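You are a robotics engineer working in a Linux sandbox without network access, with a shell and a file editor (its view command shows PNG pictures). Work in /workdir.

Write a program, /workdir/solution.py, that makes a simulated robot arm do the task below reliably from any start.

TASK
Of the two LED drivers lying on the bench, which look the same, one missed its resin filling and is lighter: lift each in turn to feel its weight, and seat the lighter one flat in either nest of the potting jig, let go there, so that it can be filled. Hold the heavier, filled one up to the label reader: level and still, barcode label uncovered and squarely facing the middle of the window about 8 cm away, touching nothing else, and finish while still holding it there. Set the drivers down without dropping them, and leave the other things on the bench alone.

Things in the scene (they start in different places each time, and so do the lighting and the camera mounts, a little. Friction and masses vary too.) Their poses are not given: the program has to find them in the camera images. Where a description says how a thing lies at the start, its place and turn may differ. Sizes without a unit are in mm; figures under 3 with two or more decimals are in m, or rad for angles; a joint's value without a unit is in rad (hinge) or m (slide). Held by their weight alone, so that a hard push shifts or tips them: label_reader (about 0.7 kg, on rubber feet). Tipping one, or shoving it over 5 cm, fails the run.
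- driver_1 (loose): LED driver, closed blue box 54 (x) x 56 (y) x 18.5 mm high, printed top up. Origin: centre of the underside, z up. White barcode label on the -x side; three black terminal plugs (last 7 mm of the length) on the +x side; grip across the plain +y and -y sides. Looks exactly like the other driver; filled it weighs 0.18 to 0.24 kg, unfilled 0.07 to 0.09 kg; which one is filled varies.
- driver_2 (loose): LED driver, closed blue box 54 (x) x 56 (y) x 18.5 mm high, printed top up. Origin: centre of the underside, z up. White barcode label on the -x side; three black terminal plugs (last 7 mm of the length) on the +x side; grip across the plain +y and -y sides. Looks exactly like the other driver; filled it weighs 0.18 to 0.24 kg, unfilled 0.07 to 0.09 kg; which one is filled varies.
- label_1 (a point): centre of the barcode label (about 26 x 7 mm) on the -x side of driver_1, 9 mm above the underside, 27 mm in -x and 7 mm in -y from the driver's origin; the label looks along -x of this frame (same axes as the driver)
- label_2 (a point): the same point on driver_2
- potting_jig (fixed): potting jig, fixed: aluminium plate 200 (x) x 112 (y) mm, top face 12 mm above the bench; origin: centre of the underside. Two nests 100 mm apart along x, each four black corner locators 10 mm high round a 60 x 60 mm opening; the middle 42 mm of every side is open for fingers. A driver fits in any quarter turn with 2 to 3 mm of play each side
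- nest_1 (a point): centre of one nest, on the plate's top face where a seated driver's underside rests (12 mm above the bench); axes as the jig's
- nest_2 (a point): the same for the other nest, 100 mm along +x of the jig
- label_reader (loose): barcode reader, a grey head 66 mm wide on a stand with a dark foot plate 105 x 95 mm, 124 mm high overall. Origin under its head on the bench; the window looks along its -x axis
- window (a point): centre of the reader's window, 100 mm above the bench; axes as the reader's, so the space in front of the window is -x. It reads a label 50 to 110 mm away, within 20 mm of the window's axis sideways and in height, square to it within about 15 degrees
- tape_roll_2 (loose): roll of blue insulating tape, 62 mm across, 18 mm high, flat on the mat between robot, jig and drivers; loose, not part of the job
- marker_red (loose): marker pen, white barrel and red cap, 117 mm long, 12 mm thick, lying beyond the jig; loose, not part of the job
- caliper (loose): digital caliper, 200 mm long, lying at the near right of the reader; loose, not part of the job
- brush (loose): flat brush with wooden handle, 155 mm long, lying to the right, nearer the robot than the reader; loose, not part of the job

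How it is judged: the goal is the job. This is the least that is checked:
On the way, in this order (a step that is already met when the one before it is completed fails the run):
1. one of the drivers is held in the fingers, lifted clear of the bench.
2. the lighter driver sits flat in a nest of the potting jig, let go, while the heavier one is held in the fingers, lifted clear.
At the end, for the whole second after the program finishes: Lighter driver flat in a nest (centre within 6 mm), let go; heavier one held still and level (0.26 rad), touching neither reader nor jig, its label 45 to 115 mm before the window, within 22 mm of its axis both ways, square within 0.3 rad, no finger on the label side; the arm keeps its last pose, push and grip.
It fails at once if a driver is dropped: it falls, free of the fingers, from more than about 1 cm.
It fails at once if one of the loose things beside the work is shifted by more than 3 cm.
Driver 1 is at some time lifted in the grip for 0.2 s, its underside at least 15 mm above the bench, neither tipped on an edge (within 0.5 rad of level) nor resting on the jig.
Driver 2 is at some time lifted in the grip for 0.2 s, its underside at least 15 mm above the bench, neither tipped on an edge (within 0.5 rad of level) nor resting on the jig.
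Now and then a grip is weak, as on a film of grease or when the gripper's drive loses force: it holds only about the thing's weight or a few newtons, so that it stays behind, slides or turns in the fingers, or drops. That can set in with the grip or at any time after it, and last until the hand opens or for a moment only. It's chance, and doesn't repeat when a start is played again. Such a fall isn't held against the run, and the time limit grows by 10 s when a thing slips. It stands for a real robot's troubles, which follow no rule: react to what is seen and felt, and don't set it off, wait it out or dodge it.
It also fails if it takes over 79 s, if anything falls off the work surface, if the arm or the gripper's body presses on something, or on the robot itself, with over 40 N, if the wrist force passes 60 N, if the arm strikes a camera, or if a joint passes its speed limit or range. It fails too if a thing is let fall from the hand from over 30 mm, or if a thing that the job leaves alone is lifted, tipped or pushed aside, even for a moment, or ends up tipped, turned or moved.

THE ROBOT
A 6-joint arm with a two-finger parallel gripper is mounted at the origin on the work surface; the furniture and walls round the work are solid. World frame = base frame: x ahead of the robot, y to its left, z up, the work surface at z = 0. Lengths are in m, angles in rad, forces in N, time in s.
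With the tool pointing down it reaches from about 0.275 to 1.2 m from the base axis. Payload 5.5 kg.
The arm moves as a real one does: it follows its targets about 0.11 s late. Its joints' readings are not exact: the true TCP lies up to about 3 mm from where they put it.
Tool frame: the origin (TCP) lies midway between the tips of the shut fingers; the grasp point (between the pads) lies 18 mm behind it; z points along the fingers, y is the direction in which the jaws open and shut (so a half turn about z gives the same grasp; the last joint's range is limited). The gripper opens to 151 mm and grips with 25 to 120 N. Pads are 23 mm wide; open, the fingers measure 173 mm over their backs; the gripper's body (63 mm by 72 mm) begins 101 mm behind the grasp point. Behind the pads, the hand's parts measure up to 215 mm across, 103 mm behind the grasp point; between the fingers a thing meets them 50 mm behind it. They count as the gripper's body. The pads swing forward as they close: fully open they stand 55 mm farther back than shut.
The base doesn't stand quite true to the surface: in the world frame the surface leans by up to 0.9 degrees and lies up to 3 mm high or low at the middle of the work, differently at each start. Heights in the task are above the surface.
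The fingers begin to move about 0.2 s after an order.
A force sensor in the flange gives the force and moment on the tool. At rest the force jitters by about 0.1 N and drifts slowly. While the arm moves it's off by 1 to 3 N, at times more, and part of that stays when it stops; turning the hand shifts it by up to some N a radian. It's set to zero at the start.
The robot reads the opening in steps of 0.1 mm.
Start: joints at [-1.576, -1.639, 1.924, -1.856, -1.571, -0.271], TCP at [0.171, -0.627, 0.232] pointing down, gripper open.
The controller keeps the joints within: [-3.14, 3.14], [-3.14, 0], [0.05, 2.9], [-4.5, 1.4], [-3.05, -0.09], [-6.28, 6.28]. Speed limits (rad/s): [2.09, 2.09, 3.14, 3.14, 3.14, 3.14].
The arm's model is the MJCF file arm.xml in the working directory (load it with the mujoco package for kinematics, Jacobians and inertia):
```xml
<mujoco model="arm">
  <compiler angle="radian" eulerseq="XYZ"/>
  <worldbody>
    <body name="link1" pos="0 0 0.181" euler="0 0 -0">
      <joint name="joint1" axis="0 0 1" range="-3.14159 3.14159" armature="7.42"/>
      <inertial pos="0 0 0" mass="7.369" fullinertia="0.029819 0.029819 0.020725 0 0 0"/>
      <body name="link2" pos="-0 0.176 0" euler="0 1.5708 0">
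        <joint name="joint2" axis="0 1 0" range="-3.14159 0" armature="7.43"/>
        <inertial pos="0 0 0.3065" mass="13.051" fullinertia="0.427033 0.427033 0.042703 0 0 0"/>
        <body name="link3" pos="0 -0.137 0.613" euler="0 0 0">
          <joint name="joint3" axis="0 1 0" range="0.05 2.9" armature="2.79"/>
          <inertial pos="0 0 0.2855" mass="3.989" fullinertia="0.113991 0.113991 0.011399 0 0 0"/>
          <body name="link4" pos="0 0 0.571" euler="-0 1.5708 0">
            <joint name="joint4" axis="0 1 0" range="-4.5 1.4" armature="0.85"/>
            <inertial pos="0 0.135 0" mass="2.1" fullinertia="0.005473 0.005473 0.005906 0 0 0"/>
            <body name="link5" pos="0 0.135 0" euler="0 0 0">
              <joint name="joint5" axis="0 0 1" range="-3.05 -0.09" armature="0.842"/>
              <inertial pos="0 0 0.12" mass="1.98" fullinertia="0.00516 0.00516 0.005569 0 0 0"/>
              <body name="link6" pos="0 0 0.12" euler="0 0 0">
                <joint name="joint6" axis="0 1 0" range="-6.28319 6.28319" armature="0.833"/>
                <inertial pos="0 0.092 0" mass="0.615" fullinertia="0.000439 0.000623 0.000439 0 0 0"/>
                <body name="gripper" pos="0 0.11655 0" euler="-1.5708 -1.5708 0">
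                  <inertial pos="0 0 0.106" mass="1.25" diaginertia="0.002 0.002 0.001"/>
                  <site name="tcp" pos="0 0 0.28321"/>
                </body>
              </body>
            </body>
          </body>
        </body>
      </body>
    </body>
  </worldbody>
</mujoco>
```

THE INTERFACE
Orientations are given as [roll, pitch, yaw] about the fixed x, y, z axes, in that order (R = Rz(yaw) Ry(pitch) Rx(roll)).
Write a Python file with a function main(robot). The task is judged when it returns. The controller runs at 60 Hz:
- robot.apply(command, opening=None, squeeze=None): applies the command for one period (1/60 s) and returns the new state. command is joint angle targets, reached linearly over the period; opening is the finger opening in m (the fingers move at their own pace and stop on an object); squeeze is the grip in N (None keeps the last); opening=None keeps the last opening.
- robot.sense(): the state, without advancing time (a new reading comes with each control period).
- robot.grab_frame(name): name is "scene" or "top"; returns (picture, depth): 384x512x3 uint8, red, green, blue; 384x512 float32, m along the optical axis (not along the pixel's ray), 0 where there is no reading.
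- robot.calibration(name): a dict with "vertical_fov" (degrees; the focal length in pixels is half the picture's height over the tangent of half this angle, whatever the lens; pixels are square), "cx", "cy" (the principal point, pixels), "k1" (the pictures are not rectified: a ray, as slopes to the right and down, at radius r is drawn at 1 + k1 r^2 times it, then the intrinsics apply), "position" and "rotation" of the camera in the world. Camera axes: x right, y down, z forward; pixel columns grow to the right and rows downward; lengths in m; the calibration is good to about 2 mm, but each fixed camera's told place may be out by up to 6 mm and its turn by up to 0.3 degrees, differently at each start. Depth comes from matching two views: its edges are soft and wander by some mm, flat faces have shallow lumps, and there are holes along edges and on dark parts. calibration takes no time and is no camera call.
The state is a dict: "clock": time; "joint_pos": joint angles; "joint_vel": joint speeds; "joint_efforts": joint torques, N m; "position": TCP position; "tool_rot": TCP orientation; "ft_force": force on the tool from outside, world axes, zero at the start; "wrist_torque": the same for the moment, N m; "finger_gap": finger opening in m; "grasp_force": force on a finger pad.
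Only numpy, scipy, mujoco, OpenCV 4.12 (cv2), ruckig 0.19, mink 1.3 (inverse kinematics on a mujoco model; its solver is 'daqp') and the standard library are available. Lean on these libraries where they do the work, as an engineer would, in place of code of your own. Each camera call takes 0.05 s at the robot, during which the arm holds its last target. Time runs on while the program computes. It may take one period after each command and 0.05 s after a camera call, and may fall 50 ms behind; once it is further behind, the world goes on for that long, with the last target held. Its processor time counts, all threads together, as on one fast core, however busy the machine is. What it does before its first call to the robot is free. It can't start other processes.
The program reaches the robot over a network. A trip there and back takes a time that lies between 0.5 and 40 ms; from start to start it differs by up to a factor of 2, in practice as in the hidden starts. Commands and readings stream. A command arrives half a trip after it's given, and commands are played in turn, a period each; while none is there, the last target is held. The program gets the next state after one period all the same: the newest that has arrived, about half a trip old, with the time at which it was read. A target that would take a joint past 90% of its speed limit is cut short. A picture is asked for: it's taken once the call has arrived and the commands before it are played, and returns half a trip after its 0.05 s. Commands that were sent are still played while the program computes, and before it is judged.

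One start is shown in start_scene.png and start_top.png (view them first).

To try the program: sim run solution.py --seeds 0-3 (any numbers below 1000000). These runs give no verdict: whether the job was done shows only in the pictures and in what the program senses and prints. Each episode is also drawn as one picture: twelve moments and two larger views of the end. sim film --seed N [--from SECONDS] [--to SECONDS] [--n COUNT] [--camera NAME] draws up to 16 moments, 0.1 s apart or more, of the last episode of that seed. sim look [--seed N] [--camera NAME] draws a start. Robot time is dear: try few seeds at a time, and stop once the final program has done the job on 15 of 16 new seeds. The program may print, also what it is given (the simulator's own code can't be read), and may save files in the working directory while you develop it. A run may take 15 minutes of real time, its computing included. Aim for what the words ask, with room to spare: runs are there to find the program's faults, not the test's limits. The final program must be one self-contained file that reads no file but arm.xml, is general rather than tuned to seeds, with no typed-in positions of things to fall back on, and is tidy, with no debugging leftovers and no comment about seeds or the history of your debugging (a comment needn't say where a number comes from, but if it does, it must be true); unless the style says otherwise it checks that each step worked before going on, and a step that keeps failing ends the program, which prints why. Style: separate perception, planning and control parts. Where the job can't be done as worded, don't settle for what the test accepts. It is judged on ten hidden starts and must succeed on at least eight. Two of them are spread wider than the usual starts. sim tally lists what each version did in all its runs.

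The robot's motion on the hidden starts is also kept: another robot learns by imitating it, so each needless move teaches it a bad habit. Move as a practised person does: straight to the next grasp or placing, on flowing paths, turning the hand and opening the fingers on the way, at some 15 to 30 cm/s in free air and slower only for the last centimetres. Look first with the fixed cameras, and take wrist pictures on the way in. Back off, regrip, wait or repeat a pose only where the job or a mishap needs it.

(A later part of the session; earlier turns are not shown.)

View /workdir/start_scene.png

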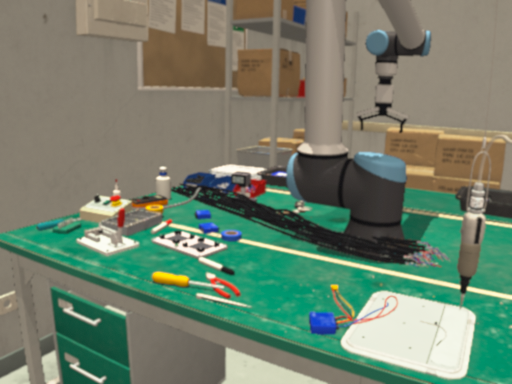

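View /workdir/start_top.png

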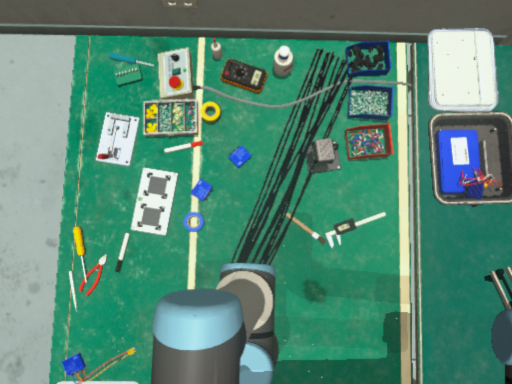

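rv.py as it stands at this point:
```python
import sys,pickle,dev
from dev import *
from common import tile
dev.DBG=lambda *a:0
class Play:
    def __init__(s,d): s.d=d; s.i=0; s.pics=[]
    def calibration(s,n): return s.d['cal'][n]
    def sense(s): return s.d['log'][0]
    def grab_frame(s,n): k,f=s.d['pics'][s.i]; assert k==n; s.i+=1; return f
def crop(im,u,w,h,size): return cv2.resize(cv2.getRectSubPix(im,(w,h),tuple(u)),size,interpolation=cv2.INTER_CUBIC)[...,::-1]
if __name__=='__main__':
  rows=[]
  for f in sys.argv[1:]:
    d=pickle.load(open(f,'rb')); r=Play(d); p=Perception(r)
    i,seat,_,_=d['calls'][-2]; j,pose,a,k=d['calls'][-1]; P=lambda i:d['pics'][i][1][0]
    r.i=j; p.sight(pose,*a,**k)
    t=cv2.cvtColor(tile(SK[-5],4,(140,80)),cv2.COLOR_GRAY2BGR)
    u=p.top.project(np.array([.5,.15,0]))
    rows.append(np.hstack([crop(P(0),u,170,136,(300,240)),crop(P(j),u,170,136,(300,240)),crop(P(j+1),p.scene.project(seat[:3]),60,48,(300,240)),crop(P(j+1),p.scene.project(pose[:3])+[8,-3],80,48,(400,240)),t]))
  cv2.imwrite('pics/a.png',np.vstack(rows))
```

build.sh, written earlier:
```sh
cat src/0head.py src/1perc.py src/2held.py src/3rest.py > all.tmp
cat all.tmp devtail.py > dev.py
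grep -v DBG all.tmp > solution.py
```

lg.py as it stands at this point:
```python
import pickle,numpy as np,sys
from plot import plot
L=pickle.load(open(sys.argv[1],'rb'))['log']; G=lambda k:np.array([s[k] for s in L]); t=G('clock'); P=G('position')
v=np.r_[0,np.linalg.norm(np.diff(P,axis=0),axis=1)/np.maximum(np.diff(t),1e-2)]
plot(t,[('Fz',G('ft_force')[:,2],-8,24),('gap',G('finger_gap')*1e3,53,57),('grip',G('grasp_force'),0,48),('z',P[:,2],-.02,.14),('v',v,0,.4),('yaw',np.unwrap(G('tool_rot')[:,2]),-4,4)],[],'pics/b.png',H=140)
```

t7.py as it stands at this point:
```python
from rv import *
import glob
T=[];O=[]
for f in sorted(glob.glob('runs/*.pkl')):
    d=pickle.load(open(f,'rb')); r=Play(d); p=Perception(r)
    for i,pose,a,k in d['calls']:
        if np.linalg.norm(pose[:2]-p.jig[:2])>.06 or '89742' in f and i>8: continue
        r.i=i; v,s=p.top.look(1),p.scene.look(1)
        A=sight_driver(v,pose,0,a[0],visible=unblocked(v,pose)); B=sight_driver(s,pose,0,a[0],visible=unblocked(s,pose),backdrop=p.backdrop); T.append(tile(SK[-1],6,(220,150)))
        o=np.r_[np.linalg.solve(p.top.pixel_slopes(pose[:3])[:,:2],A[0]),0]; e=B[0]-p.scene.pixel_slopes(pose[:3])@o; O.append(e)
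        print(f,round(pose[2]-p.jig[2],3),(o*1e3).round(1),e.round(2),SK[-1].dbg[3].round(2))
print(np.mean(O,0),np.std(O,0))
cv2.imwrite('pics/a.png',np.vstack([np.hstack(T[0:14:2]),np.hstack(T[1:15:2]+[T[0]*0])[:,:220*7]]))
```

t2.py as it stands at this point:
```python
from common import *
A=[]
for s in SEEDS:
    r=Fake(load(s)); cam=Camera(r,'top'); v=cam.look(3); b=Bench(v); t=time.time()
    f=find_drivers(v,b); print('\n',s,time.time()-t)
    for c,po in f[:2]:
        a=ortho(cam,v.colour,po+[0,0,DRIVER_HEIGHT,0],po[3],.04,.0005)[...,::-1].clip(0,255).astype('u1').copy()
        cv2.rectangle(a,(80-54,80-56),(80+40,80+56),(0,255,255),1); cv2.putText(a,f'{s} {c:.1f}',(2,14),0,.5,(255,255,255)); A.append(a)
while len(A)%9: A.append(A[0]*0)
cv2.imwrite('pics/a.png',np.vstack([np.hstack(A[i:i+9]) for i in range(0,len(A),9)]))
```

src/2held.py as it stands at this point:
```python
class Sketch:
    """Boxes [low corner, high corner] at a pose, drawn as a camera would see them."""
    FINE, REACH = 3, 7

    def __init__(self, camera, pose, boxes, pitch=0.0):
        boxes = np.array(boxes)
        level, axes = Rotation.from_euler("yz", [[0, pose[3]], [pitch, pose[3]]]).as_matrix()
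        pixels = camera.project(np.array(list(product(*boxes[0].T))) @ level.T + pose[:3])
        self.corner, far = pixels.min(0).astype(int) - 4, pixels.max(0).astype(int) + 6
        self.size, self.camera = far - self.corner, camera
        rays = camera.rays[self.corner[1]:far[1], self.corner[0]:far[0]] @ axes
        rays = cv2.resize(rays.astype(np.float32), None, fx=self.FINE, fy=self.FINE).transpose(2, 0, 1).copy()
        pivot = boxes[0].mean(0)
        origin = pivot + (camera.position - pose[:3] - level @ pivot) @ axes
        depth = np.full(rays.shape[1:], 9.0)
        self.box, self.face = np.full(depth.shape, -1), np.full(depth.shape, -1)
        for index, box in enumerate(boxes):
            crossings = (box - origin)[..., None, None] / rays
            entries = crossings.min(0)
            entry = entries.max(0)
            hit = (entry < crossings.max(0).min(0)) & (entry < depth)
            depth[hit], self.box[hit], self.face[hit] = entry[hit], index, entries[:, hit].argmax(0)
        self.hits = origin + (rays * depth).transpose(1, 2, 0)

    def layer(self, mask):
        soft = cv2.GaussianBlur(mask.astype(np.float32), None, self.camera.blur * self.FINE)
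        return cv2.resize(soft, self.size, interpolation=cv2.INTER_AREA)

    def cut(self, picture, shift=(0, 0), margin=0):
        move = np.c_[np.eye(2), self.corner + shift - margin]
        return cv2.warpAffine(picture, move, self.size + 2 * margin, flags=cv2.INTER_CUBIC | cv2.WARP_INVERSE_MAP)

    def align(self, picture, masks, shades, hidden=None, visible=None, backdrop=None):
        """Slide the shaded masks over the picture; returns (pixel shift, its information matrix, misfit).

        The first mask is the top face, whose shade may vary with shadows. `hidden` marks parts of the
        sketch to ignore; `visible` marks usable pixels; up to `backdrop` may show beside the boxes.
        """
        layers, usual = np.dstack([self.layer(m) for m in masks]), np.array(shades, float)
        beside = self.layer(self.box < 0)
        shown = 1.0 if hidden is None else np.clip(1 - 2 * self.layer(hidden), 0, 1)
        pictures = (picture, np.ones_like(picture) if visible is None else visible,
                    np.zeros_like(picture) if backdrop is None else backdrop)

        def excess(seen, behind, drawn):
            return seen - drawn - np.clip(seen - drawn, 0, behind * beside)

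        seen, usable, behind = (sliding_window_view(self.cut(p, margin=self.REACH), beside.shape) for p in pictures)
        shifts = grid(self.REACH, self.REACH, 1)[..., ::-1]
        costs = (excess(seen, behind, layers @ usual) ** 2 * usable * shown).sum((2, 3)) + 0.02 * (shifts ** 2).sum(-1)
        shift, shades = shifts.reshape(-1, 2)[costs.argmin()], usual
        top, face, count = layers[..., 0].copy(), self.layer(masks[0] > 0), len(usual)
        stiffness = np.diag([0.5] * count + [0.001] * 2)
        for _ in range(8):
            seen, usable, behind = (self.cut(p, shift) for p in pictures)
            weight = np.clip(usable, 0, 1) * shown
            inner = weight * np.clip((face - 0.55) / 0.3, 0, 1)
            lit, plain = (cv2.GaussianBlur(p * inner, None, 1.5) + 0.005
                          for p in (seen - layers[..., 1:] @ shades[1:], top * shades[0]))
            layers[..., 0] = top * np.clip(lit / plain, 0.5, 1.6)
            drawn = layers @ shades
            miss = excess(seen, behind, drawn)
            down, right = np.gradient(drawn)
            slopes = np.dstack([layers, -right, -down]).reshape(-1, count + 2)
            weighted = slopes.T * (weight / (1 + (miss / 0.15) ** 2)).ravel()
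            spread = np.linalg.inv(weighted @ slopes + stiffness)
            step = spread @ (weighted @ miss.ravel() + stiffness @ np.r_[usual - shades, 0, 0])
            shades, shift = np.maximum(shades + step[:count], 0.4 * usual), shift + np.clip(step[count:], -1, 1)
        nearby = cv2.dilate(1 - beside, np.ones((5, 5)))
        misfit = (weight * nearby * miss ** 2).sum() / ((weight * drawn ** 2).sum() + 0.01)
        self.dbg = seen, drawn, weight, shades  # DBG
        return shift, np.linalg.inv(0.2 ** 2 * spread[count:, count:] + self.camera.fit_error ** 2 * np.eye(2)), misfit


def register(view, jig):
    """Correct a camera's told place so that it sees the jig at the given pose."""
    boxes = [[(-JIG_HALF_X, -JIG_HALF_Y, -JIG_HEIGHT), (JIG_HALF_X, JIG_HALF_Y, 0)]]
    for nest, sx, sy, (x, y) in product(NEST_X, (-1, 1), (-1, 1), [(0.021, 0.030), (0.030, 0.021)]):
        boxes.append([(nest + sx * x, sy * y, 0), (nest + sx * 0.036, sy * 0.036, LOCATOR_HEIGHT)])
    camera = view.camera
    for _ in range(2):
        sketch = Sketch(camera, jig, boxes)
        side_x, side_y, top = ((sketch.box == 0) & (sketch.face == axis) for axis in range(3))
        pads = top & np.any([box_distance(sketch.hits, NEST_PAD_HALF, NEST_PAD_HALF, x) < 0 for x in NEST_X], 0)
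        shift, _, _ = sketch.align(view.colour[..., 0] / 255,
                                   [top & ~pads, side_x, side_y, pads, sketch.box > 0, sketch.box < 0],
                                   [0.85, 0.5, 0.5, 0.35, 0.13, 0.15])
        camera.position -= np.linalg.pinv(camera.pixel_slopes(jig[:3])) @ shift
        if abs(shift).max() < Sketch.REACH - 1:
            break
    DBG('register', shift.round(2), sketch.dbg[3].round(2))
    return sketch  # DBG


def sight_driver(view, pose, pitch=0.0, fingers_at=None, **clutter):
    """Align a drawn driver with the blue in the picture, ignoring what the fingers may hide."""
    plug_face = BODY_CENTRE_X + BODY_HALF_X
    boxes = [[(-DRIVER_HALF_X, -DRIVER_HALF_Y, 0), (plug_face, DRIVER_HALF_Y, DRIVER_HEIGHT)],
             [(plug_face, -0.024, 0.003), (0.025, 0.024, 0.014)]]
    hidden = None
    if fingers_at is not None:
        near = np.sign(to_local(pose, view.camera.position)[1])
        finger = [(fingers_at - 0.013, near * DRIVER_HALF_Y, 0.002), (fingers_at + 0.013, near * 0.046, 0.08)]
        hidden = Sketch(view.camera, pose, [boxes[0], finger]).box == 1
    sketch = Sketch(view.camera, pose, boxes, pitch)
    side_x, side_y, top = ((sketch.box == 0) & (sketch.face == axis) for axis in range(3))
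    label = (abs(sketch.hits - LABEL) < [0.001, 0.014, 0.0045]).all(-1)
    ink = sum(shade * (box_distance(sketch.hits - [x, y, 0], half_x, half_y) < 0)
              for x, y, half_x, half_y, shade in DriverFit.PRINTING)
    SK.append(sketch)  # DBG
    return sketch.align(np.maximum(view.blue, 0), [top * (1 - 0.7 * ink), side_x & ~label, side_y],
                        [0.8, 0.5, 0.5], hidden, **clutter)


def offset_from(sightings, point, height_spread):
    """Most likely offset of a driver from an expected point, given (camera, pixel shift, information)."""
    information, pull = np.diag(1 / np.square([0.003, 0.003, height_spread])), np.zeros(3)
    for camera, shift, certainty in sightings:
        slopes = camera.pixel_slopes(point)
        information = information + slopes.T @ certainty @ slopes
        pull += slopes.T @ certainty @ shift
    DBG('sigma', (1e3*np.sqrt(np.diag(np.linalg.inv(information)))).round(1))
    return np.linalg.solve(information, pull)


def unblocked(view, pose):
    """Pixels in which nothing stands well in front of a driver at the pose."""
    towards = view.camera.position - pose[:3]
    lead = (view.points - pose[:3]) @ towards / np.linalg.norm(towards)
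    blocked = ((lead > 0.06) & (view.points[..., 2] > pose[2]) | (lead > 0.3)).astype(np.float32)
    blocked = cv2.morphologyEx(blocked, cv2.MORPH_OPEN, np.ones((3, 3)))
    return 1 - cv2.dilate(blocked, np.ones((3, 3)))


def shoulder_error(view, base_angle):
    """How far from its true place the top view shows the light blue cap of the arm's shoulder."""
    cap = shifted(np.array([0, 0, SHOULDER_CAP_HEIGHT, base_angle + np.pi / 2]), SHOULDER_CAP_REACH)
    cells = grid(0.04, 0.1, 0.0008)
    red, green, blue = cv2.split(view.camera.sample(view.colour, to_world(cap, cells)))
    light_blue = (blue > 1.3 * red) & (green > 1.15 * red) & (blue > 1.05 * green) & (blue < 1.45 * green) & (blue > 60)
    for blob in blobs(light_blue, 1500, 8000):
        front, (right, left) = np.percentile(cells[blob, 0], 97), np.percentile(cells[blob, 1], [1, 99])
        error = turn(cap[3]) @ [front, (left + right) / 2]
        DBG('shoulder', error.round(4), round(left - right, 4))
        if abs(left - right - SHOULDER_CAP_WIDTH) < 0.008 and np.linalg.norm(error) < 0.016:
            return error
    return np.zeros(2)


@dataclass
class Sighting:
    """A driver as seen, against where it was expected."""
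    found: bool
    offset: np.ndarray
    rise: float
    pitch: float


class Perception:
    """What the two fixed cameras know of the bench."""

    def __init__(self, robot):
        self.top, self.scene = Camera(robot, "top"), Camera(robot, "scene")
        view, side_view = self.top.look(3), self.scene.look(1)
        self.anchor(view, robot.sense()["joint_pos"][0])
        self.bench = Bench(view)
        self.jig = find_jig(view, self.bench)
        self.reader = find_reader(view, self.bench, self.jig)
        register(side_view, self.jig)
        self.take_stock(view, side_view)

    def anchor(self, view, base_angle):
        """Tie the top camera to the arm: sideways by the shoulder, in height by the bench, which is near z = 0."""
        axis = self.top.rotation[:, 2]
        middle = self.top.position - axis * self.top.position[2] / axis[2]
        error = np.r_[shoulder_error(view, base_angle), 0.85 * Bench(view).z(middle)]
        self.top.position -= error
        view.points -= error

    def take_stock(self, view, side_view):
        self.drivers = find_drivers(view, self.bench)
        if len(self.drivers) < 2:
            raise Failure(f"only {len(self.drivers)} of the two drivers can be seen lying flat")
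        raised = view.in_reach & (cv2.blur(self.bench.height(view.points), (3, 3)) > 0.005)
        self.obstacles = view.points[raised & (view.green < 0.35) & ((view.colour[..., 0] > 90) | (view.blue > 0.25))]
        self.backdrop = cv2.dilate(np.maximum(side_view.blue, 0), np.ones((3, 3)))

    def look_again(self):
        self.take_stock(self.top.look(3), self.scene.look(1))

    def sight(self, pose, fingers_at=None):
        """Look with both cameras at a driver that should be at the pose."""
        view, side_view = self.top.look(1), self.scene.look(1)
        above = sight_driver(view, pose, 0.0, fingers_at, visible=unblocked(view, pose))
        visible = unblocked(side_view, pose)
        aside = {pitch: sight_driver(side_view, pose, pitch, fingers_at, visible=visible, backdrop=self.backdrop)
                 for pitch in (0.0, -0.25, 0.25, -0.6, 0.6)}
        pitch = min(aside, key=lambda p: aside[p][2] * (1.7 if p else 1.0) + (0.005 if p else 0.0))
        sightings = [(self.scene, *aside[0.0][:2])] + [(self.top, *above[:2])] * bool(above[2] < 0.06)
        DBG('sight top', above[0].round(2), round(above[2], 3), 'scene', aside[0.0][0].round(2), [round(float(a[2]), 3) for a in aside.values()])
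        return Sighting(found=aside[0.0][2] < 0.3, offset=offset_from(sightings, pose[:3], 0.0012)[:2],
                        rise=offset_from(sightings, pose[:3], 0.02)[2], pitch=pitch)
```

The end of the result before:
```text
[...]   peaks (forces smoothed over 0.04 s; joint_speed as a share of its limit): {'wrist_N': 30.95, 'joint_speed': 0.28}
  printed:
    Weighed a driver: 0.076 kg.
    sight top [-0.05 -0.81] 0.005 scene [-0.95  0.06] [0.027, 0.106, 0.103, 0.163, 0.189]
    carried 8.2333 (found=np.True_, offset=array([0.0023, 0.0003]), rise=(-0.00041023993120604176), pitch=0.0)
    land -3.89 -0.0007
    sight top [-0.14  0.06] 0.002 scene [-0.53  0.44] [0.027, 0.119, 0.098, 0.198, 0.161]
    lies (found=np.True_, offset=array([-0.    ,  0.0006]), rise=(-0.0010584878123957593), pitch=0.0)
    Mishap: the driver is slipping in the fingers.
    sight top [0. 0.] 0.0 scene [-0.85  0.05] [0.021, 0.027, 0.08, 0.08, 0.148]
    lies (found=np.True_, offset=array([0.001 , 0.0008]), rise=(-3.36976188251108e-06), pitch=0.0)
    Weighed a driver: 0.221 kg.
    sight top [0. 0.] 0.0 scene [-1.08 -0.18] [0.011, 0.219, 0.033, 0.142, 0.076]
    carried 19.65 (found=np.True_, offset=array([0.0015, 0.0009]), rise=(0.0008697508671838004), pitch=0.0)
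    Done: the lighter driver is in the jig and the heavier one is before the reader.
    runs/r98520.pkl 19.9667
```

```bash
cd /workdir; sed -i "s/,('v',v,0,.4).*\],\[\]/],[]/; s/H=140/H=105/; s/0,48)/0,56)/; s/-8,24/-8,40/" lg.py; for r in 35701 82950 87120; do python lg.py runs/r$r.pkl; cp pics/b.png /tmp/$r.png; done; python - <<'E'
import cv2,numpy as np,pickle
cv2.imwrite('pics/b.png',np.vstack([cv2.imread(f'/tmp/{r}.png') for r in(35701,82950,87120)]))
np.set_printoptions(suppress=True,linewidth=150)
L=pickle.load(open('/workdir/runs/r87120.pkl','rb'))['log']
A=np.array([[s['clock'],*s['position']*1e3,s['finger_gap']*1e3,s['grasp_force'],*s['ft_force']] for s in L if 13.5<s['clock']<15.2]).round(2); print(A[::3])
E
cat > t9.py <<'E'
from rv import *
import glob
T=[]
for f in sorted(glob.glob('runs/*.pkl'))[:8] if len(sys.argv)<2 else sys.argv[1:]:
    d=pickle.load(open(f,'rb')); r=Play(d); p=Perception(r)
    for i,pose,a,k in d['calls']:
        if np.linalg.norm(pose[:2]-p.jig[:2])>.06 or pose[2]-p.jig[2]<.015: continue
        r.i=i; v=p.top.look(1); A=sight_driver(v,pose,0,a[0],visible=unblocked(v,pose)); k=SK[-1]
        print(f,A[0],k.dbg[3],np.sqrt(np.diag(np.linalg.inv(A[1]))))
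        w=np.zeros((200,200),'u1'); x=cv2.resize((k.dbg[2]*(.3+.7*k.dbg[1].clip(0,1))*255).astype('u1'),None,fx=6,fy=6,interpolation=0)[:200,:200]; w[:x.shape[0],:x.shape[1]]=x
        T.append(np.vstack([crop(v.colour.astype('u1'),p.top.project(pose[:3]),36,36,(200,200)),cv2.cvtColor(np.vstack([tile(k,6,(200,200)),w]),cv2.COLOR_GRAY2BGR)]))
cv2.imwrite('pics/a.png',np.hstack(T))
E
python t9.py
```

View /workdir/pics/b.png

View /workdir/pics/a.png

```text
[[ 13.52 431.17 249.66  30.61  54.17  42.1    0.07   0.68  -0.17]
 [ 13.57 431.21 249.69  29.94  54.17  42.1   -0.5    0.98  -0.12]
 [ 13.62 431.23 249.71  29.32  54.17  42.09  -0.33   0.95  -0.5 ]
 [ 13.67 431.25 249.71  28.73  54.17  42.1   -0.3    0.6   -0.27]
 [ 13.72 431.25 249.71  28.13  54.17  42.1   -0.21   0.77  -0.51]
 [ 13.77 431.28 249.72  27.55  54.17  42.31  -1.08   0.85   2.14]
 [ 13.82 431.42 249.76  27.07  54.17  42.61  -1.6    0.86   5.69]
 [ 13.87 431.57 249.8   26.63  54.17  43.01  -4.05   1.38  10.44]
 [ 13.92 431.31 249.75  26.46  54.17  42.52  -0.85   0.37  -0.38]
 [ 13.97 431.07 249.71  26.61  54.17  42.5   -1.99   0.47  -0.58]
 [ 14.02 430.98 249.7   26.71  54.17  42.5   -1.57   0.5   -0.76]
 [ 14.07 430.96 249.7   26.76  54.17  42.5   -1.73   0.56  -0.47]
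 [ 14.12 430.96 249.7   26.78  54.17  42.5   -1.55   0.65  -0.53]
 [ 14.17 431.02 249.72  26.54  54.17  42.59  -2.52   0.96   1.03]
 [ 14.22 430.99 249.74  25.59  54.17  42.58  -2.48   0.64   0.09]
 [ 14.27 430.93 249.72  24.72  54.17  42.57  -2.45   1.18  -0.15]
 [ 14.32 430.91 249.71  24.    54.17  42.57  -1.81   1.06  -0.35]
 [ 14.37 430.91 249.71  23.36  54.17  42.57  -2.22   0.19  -0.07]
 [ 14.42 430.9  249.72  22.75  54.17  42.57  -2.     0.22  -0.25]
 [ 14.47 430.9  249.72  22.15  54.17  42.57  -2.03   0.95   0.35]
 [ 14.52 430.9  249.72  21.55  54.17  42.57  -1.64   0.98   0.02]
 [ 14.57 430.89 249.72  20.94  54.17  42.57  -2.1    1.09   0.1 ]
 [ 14.62 430.89 249.71  20.34  54.17  42.57  -1.95   0.9   -0.17]
 [ 14.67 430.89 249.72  19.74  54.17  42.57  -2.04   0.66  -0.11]
 [ 14.72 430.89 249.72  19.14  54.17  42.57  -2.13   0.69  -0.12]
 [ 14.77 430.88 249.72  18.54  54.17  42.57  -2.38   0.29   0.71]
 [ 14.82 430.88 249.71  17.94  54.17  43.08  -3.21  -0.28   5.01]
 [ 14.87 431.14 249.74  17.69  54.29  45.54 -17.66  -3.7   34.71]
 [ 14.92 431.26 249.76  17.72  54.17  45.4  -20.05  -3.81  33.66]
 [ 14.97 431.16 249.77  17.83  54.17  43.98 -11.09  -1.83  16.57]
 [ 15.02 431.12 249.77  17.84  54.17  43.76  -9.69  -1.51  13.69]
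 [ 15.07 431.1  249.76  17.84  54.17  43.71  -9.1   -1.29  13.17]
 [ 15.12 431.1  249.76  17.85  54.17  43.71  -8.86  -1.33  13.15]
 [ 15.17 431.09 249.76  17.84  54.17  43.71  -8.94  -1.39  13.08]]
runs/r30525.pkl [0.287  0.6684] [0.8262 0.4548 0.5   ] [0.2793 0.255 ]
runs/r35701.pkl [0.4725 0.6175] [0.7946 0.3078 0.5   ] [0.3991 0.314 ]
runs/r56207.pkl [ 0.1663 -0.5802] [0.7585 0.3099 0.4869] [0.437  0.2794]
runs/r82950.pkl [0.1615 0.3828] [0.8433 0.3743 0.5   ] [0.272  0.2805]
runs/r87120.pkl [0.4745 0.2898] [0.8758 0.3584 0.4646] [0.2835 0.2732]
runs/r95419.pkl [-0.4308  0.0434] [0.7339 0.3367 0.4162] [0.3926 0.3502]
runs/r98520.pkl [-0.0502 -0.8081] [0.7619 0.3614 0.5   ] [0.4802 0.3607]
```

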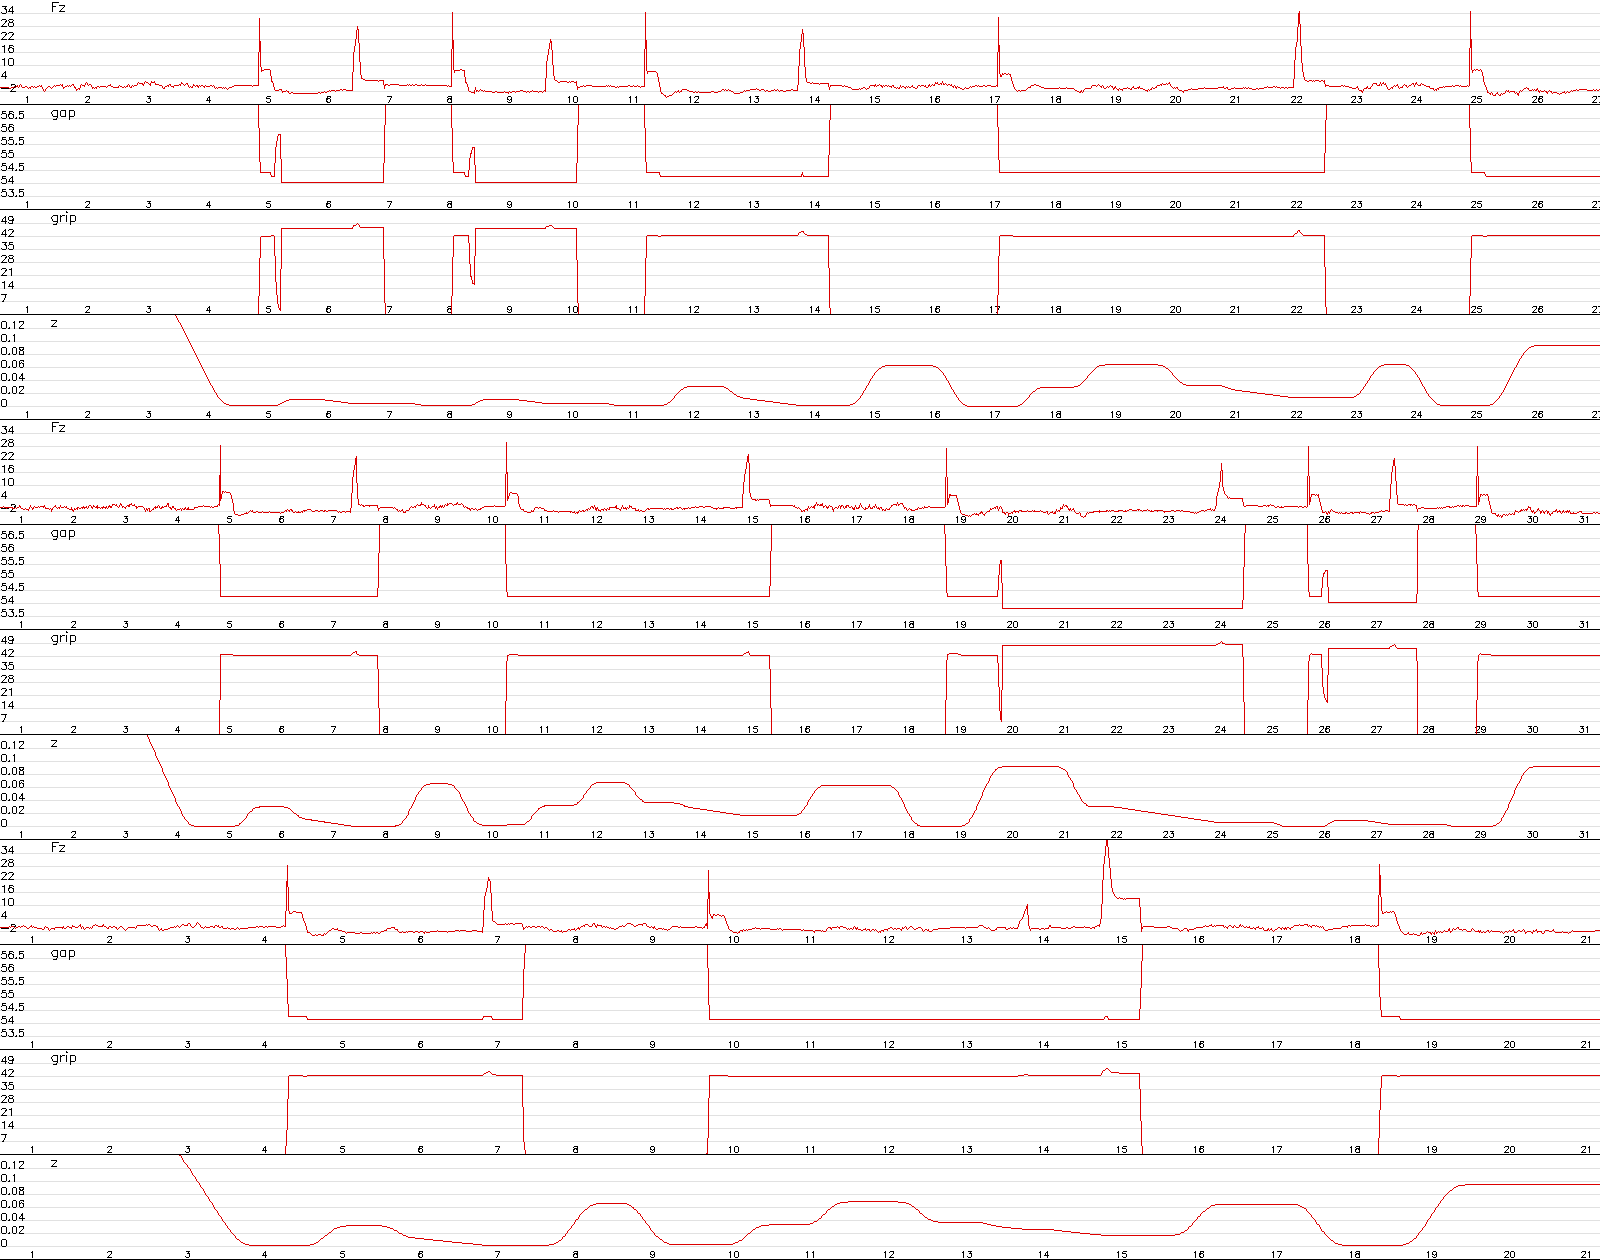

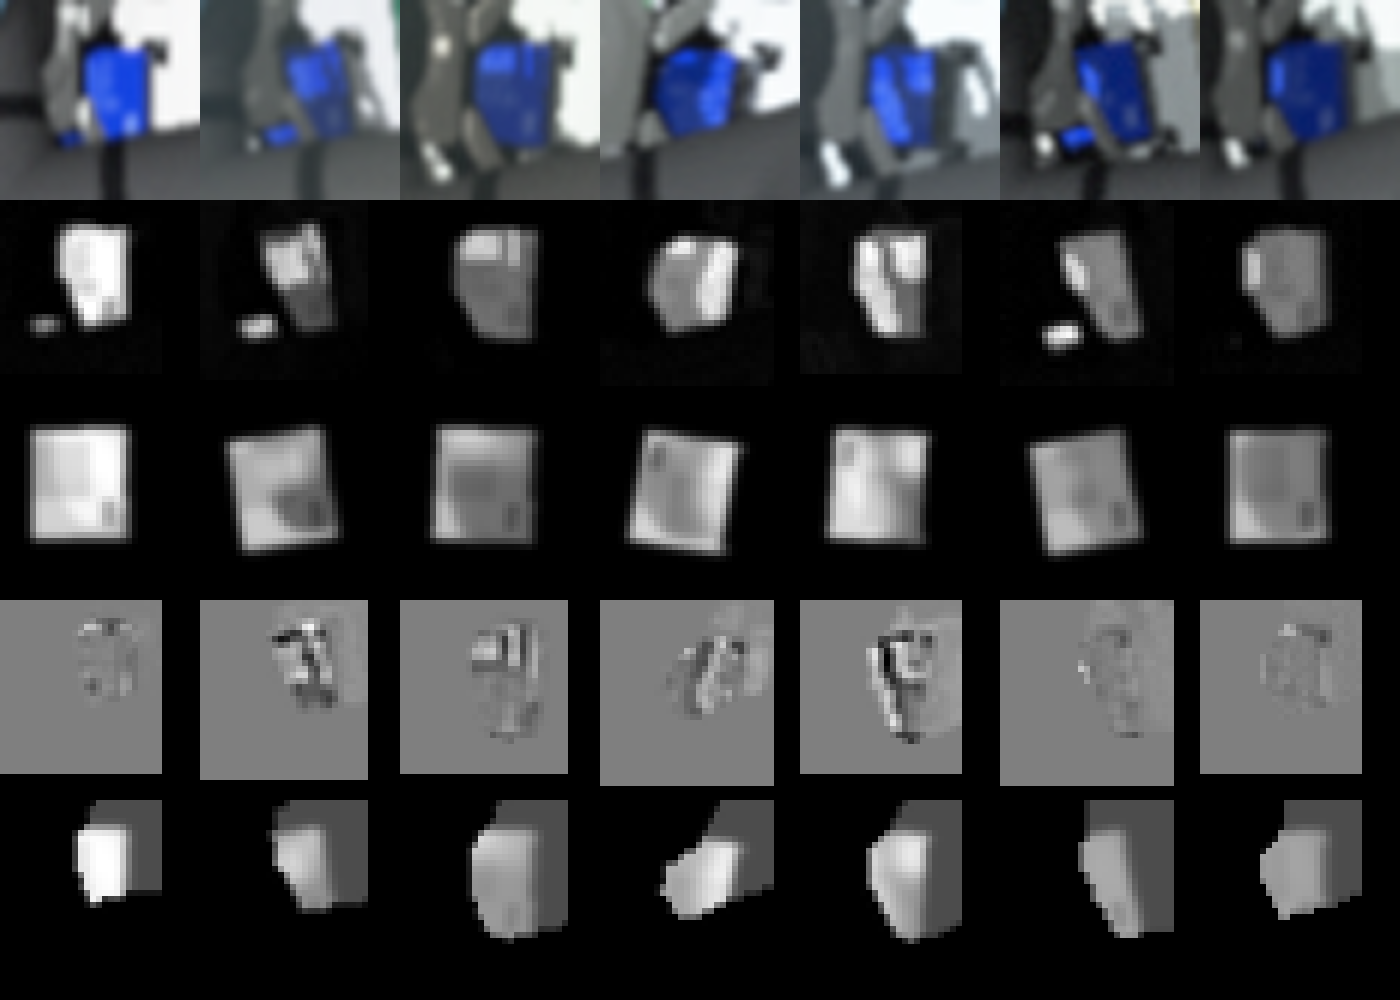

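```bash
cd /workdir; cat > t10.py <<'E'
from rv import *
import glob
E=[];F=[];Tr=[]
for f in sorted(glob.glob('runs/*.pkl')):
    if '56207' in f: continue
    d=pickle.load(open(f,'rb')); r=Play(d); p=Perception(r)
    c=[c for c in d['calls'] if np.linalg.norm(c[1][:2]-p.jig[:2])<.06 and c[1][2]-p.jig[2]>.015][-1]; i,pose,a,k=c; seat=raised(pose,-NEST_HOVER)
    P=np.array([s['position'] for s in d['log']]); g=np.array([s['finger_gap'] for s in d['log']]); h=shifted(pose,a[0])
    m=np.nonzero((np.linalg.norm(P[:,:2]-h[:2],axis=1)<.01)&(g>.066))[0]; corr=P[m[3],:2]-h[:2]
    r.i=d['calls'][-1][0]; v=p.top.look(1); cost,q=DriverFit(v,seat).solve([seat]); true=q[:2]-seat[:2]-corr
    r.i=i; v=p.top.look(1); A=sight_driver(v,pose,0,a[0],visible=unblocked(v,pose)); o=np.linalg.solve(p.top.pixel_slopes(pose[:3])[:,:2],A[0])
    r.i=i; E.append(o-true); F.append(p.sight(pose,*a).offset-true); Tr.append(np.r_[true,wrap(q[3]-seat[3])/17.45])
for n,x in(('true',Tr),('top',E),('fused',F))[len(sys.argv)-1:]: x=np.array(x)*1e3; print(n,np.sqrt((x**2).mean(0)).round(2),x.mean(0).round(2),*x.T.round(1))
E
python t10.py; cp src/2held.py /tmp/h.py
for e in 's/cv2.dilate(blocked, np.ones((3, 3)))/cv2.dilate(blocked, np.ones((5, 5)))/' 's/p \* inner, None, 1.5/p * inner, None, 0.8/' 's|(face - 0.55) / 0.3|(face - 0.8) / 0.15|; s/p \* inner, None, 1.5/p * inner, None, 0.8/' 's|(face - 0.55) / 0.3|(face - 0.8) / 0.15|' 's|(miss / 0.15)|(miss / 0.06)|; s/p \* inner, None, 1.5/p * inner, None, 0.8/'; do sed "$e" /tmp/h.py > src/2held.py; sh build.sh; echo "$e"; python t10.py 1; done; cp /tmp/h.py src/2held.py
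```

```text
true [1.57 1.61 0.93] [-0.32 -0.99  0.53] [-1.7 -1.1 -1.3  0.5 -1.1  2.8] [-1.1 -1.  -1.6 -3.2  0.8  0.2] [-0.5 -0.   0.9  1.6  1.2 -0.1]
top [0.8  0.88] [-0.3   0.48] [-0.4 -0.8  0.1 -1.4  1.  -0.2] [ 0.1 -0.5  1.1  1.7  0.6 -0. ]
fused [0.81 0.99] [-0.17  0.71] [-0.3 -0.5  0.1 -1.2  1.4 -0.5] [ 0.3 -0.1  1.1  1.9  0.9  0.1]
s/cv2.dilate(blocked, np.ones((3, 3)))/cv2.dilate(blocked, np.ones((5, 5)))/
top [0.95 0.87] [-0.53  0.56] [-0.7 -0.7  0.2 -1.9  0.6 -0.7] [ 0.2 -0.3  1.1  1.7  0.5  0.1]
fused [0.92 1.02] [-0.35  0.79] [-0.5 -0.4  0.2 -1.6  1.1 -0.9] [0.4 0.1 1.1 2.  0.9 0.2]
s/p \* inner, None, 1.5/p * inner, None, 0.8/
top [0.59 0.86] [-0.09  0.49] [-0.3 -0.2  0.1 -1.   1.  -0.1] [ 0.1 -0.4  1.1  1.6  0.5 -0.1]
fused [0.69 0.97] [-0.01  0.67] [-0.1 -0.   0.1 -0.9  1.4 -0.5] [ 0.3 -0.1  1.1  1.8  0.9 -0.1]
s|(face - 0.55) / 0.3|(face - 0.8) / 0.15|; s/p \* inner, None, 1.5/p * inner, None, 0.8/
top [0.64 0.91] [-0.22  0.53] [-0.4 -0.6  0.2 -1.   0.9 -0.4] [ 0.1 -0.5  1.1  1.7  0.6  0.1]
fused [0.72 1.02] [-0.09  0.74] [-0.2 -0.4  0.2 -0.8  1.3 -0.6] [ 0.3 -0.2  1.1  1.9  1.1  0.3]
s|(face - 0.55) / 0.3|(face - 0.8) / 0.15|
top [0.84 0.91] [-0.36  0.49] [-0.4 -1.   0.2 -1.4  0.9 -0.3] [ 0.1 -0.7  1.1  1.7  0.6  0.1]
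fused [0.84 1.02] [-0.22  0.73] [-0.3 -0.8  0.1 -1.2  1.3 -0.5] [ 0.3 -0.2  1.1  2.   1.   0.3]
s|(miss / 0.15)|(miss / 0.06)|; s/p \* inner, None, 1.5/p * inner, None, 0.8/
top [0.6  0.89] [-0.18  0.62] [-0.2 -0.7  0.1 -0.7  0.9 -0.6] [0.2 0.  1.2 1.7 0.6 0. ]
fused [0.71 1.01] [-0.09  0.76] [-0.  -0.5  0.1 -0.6  1.3 -0.9] [ 0.3  0.3  1.2  1.9  0.9 -0.1]
```

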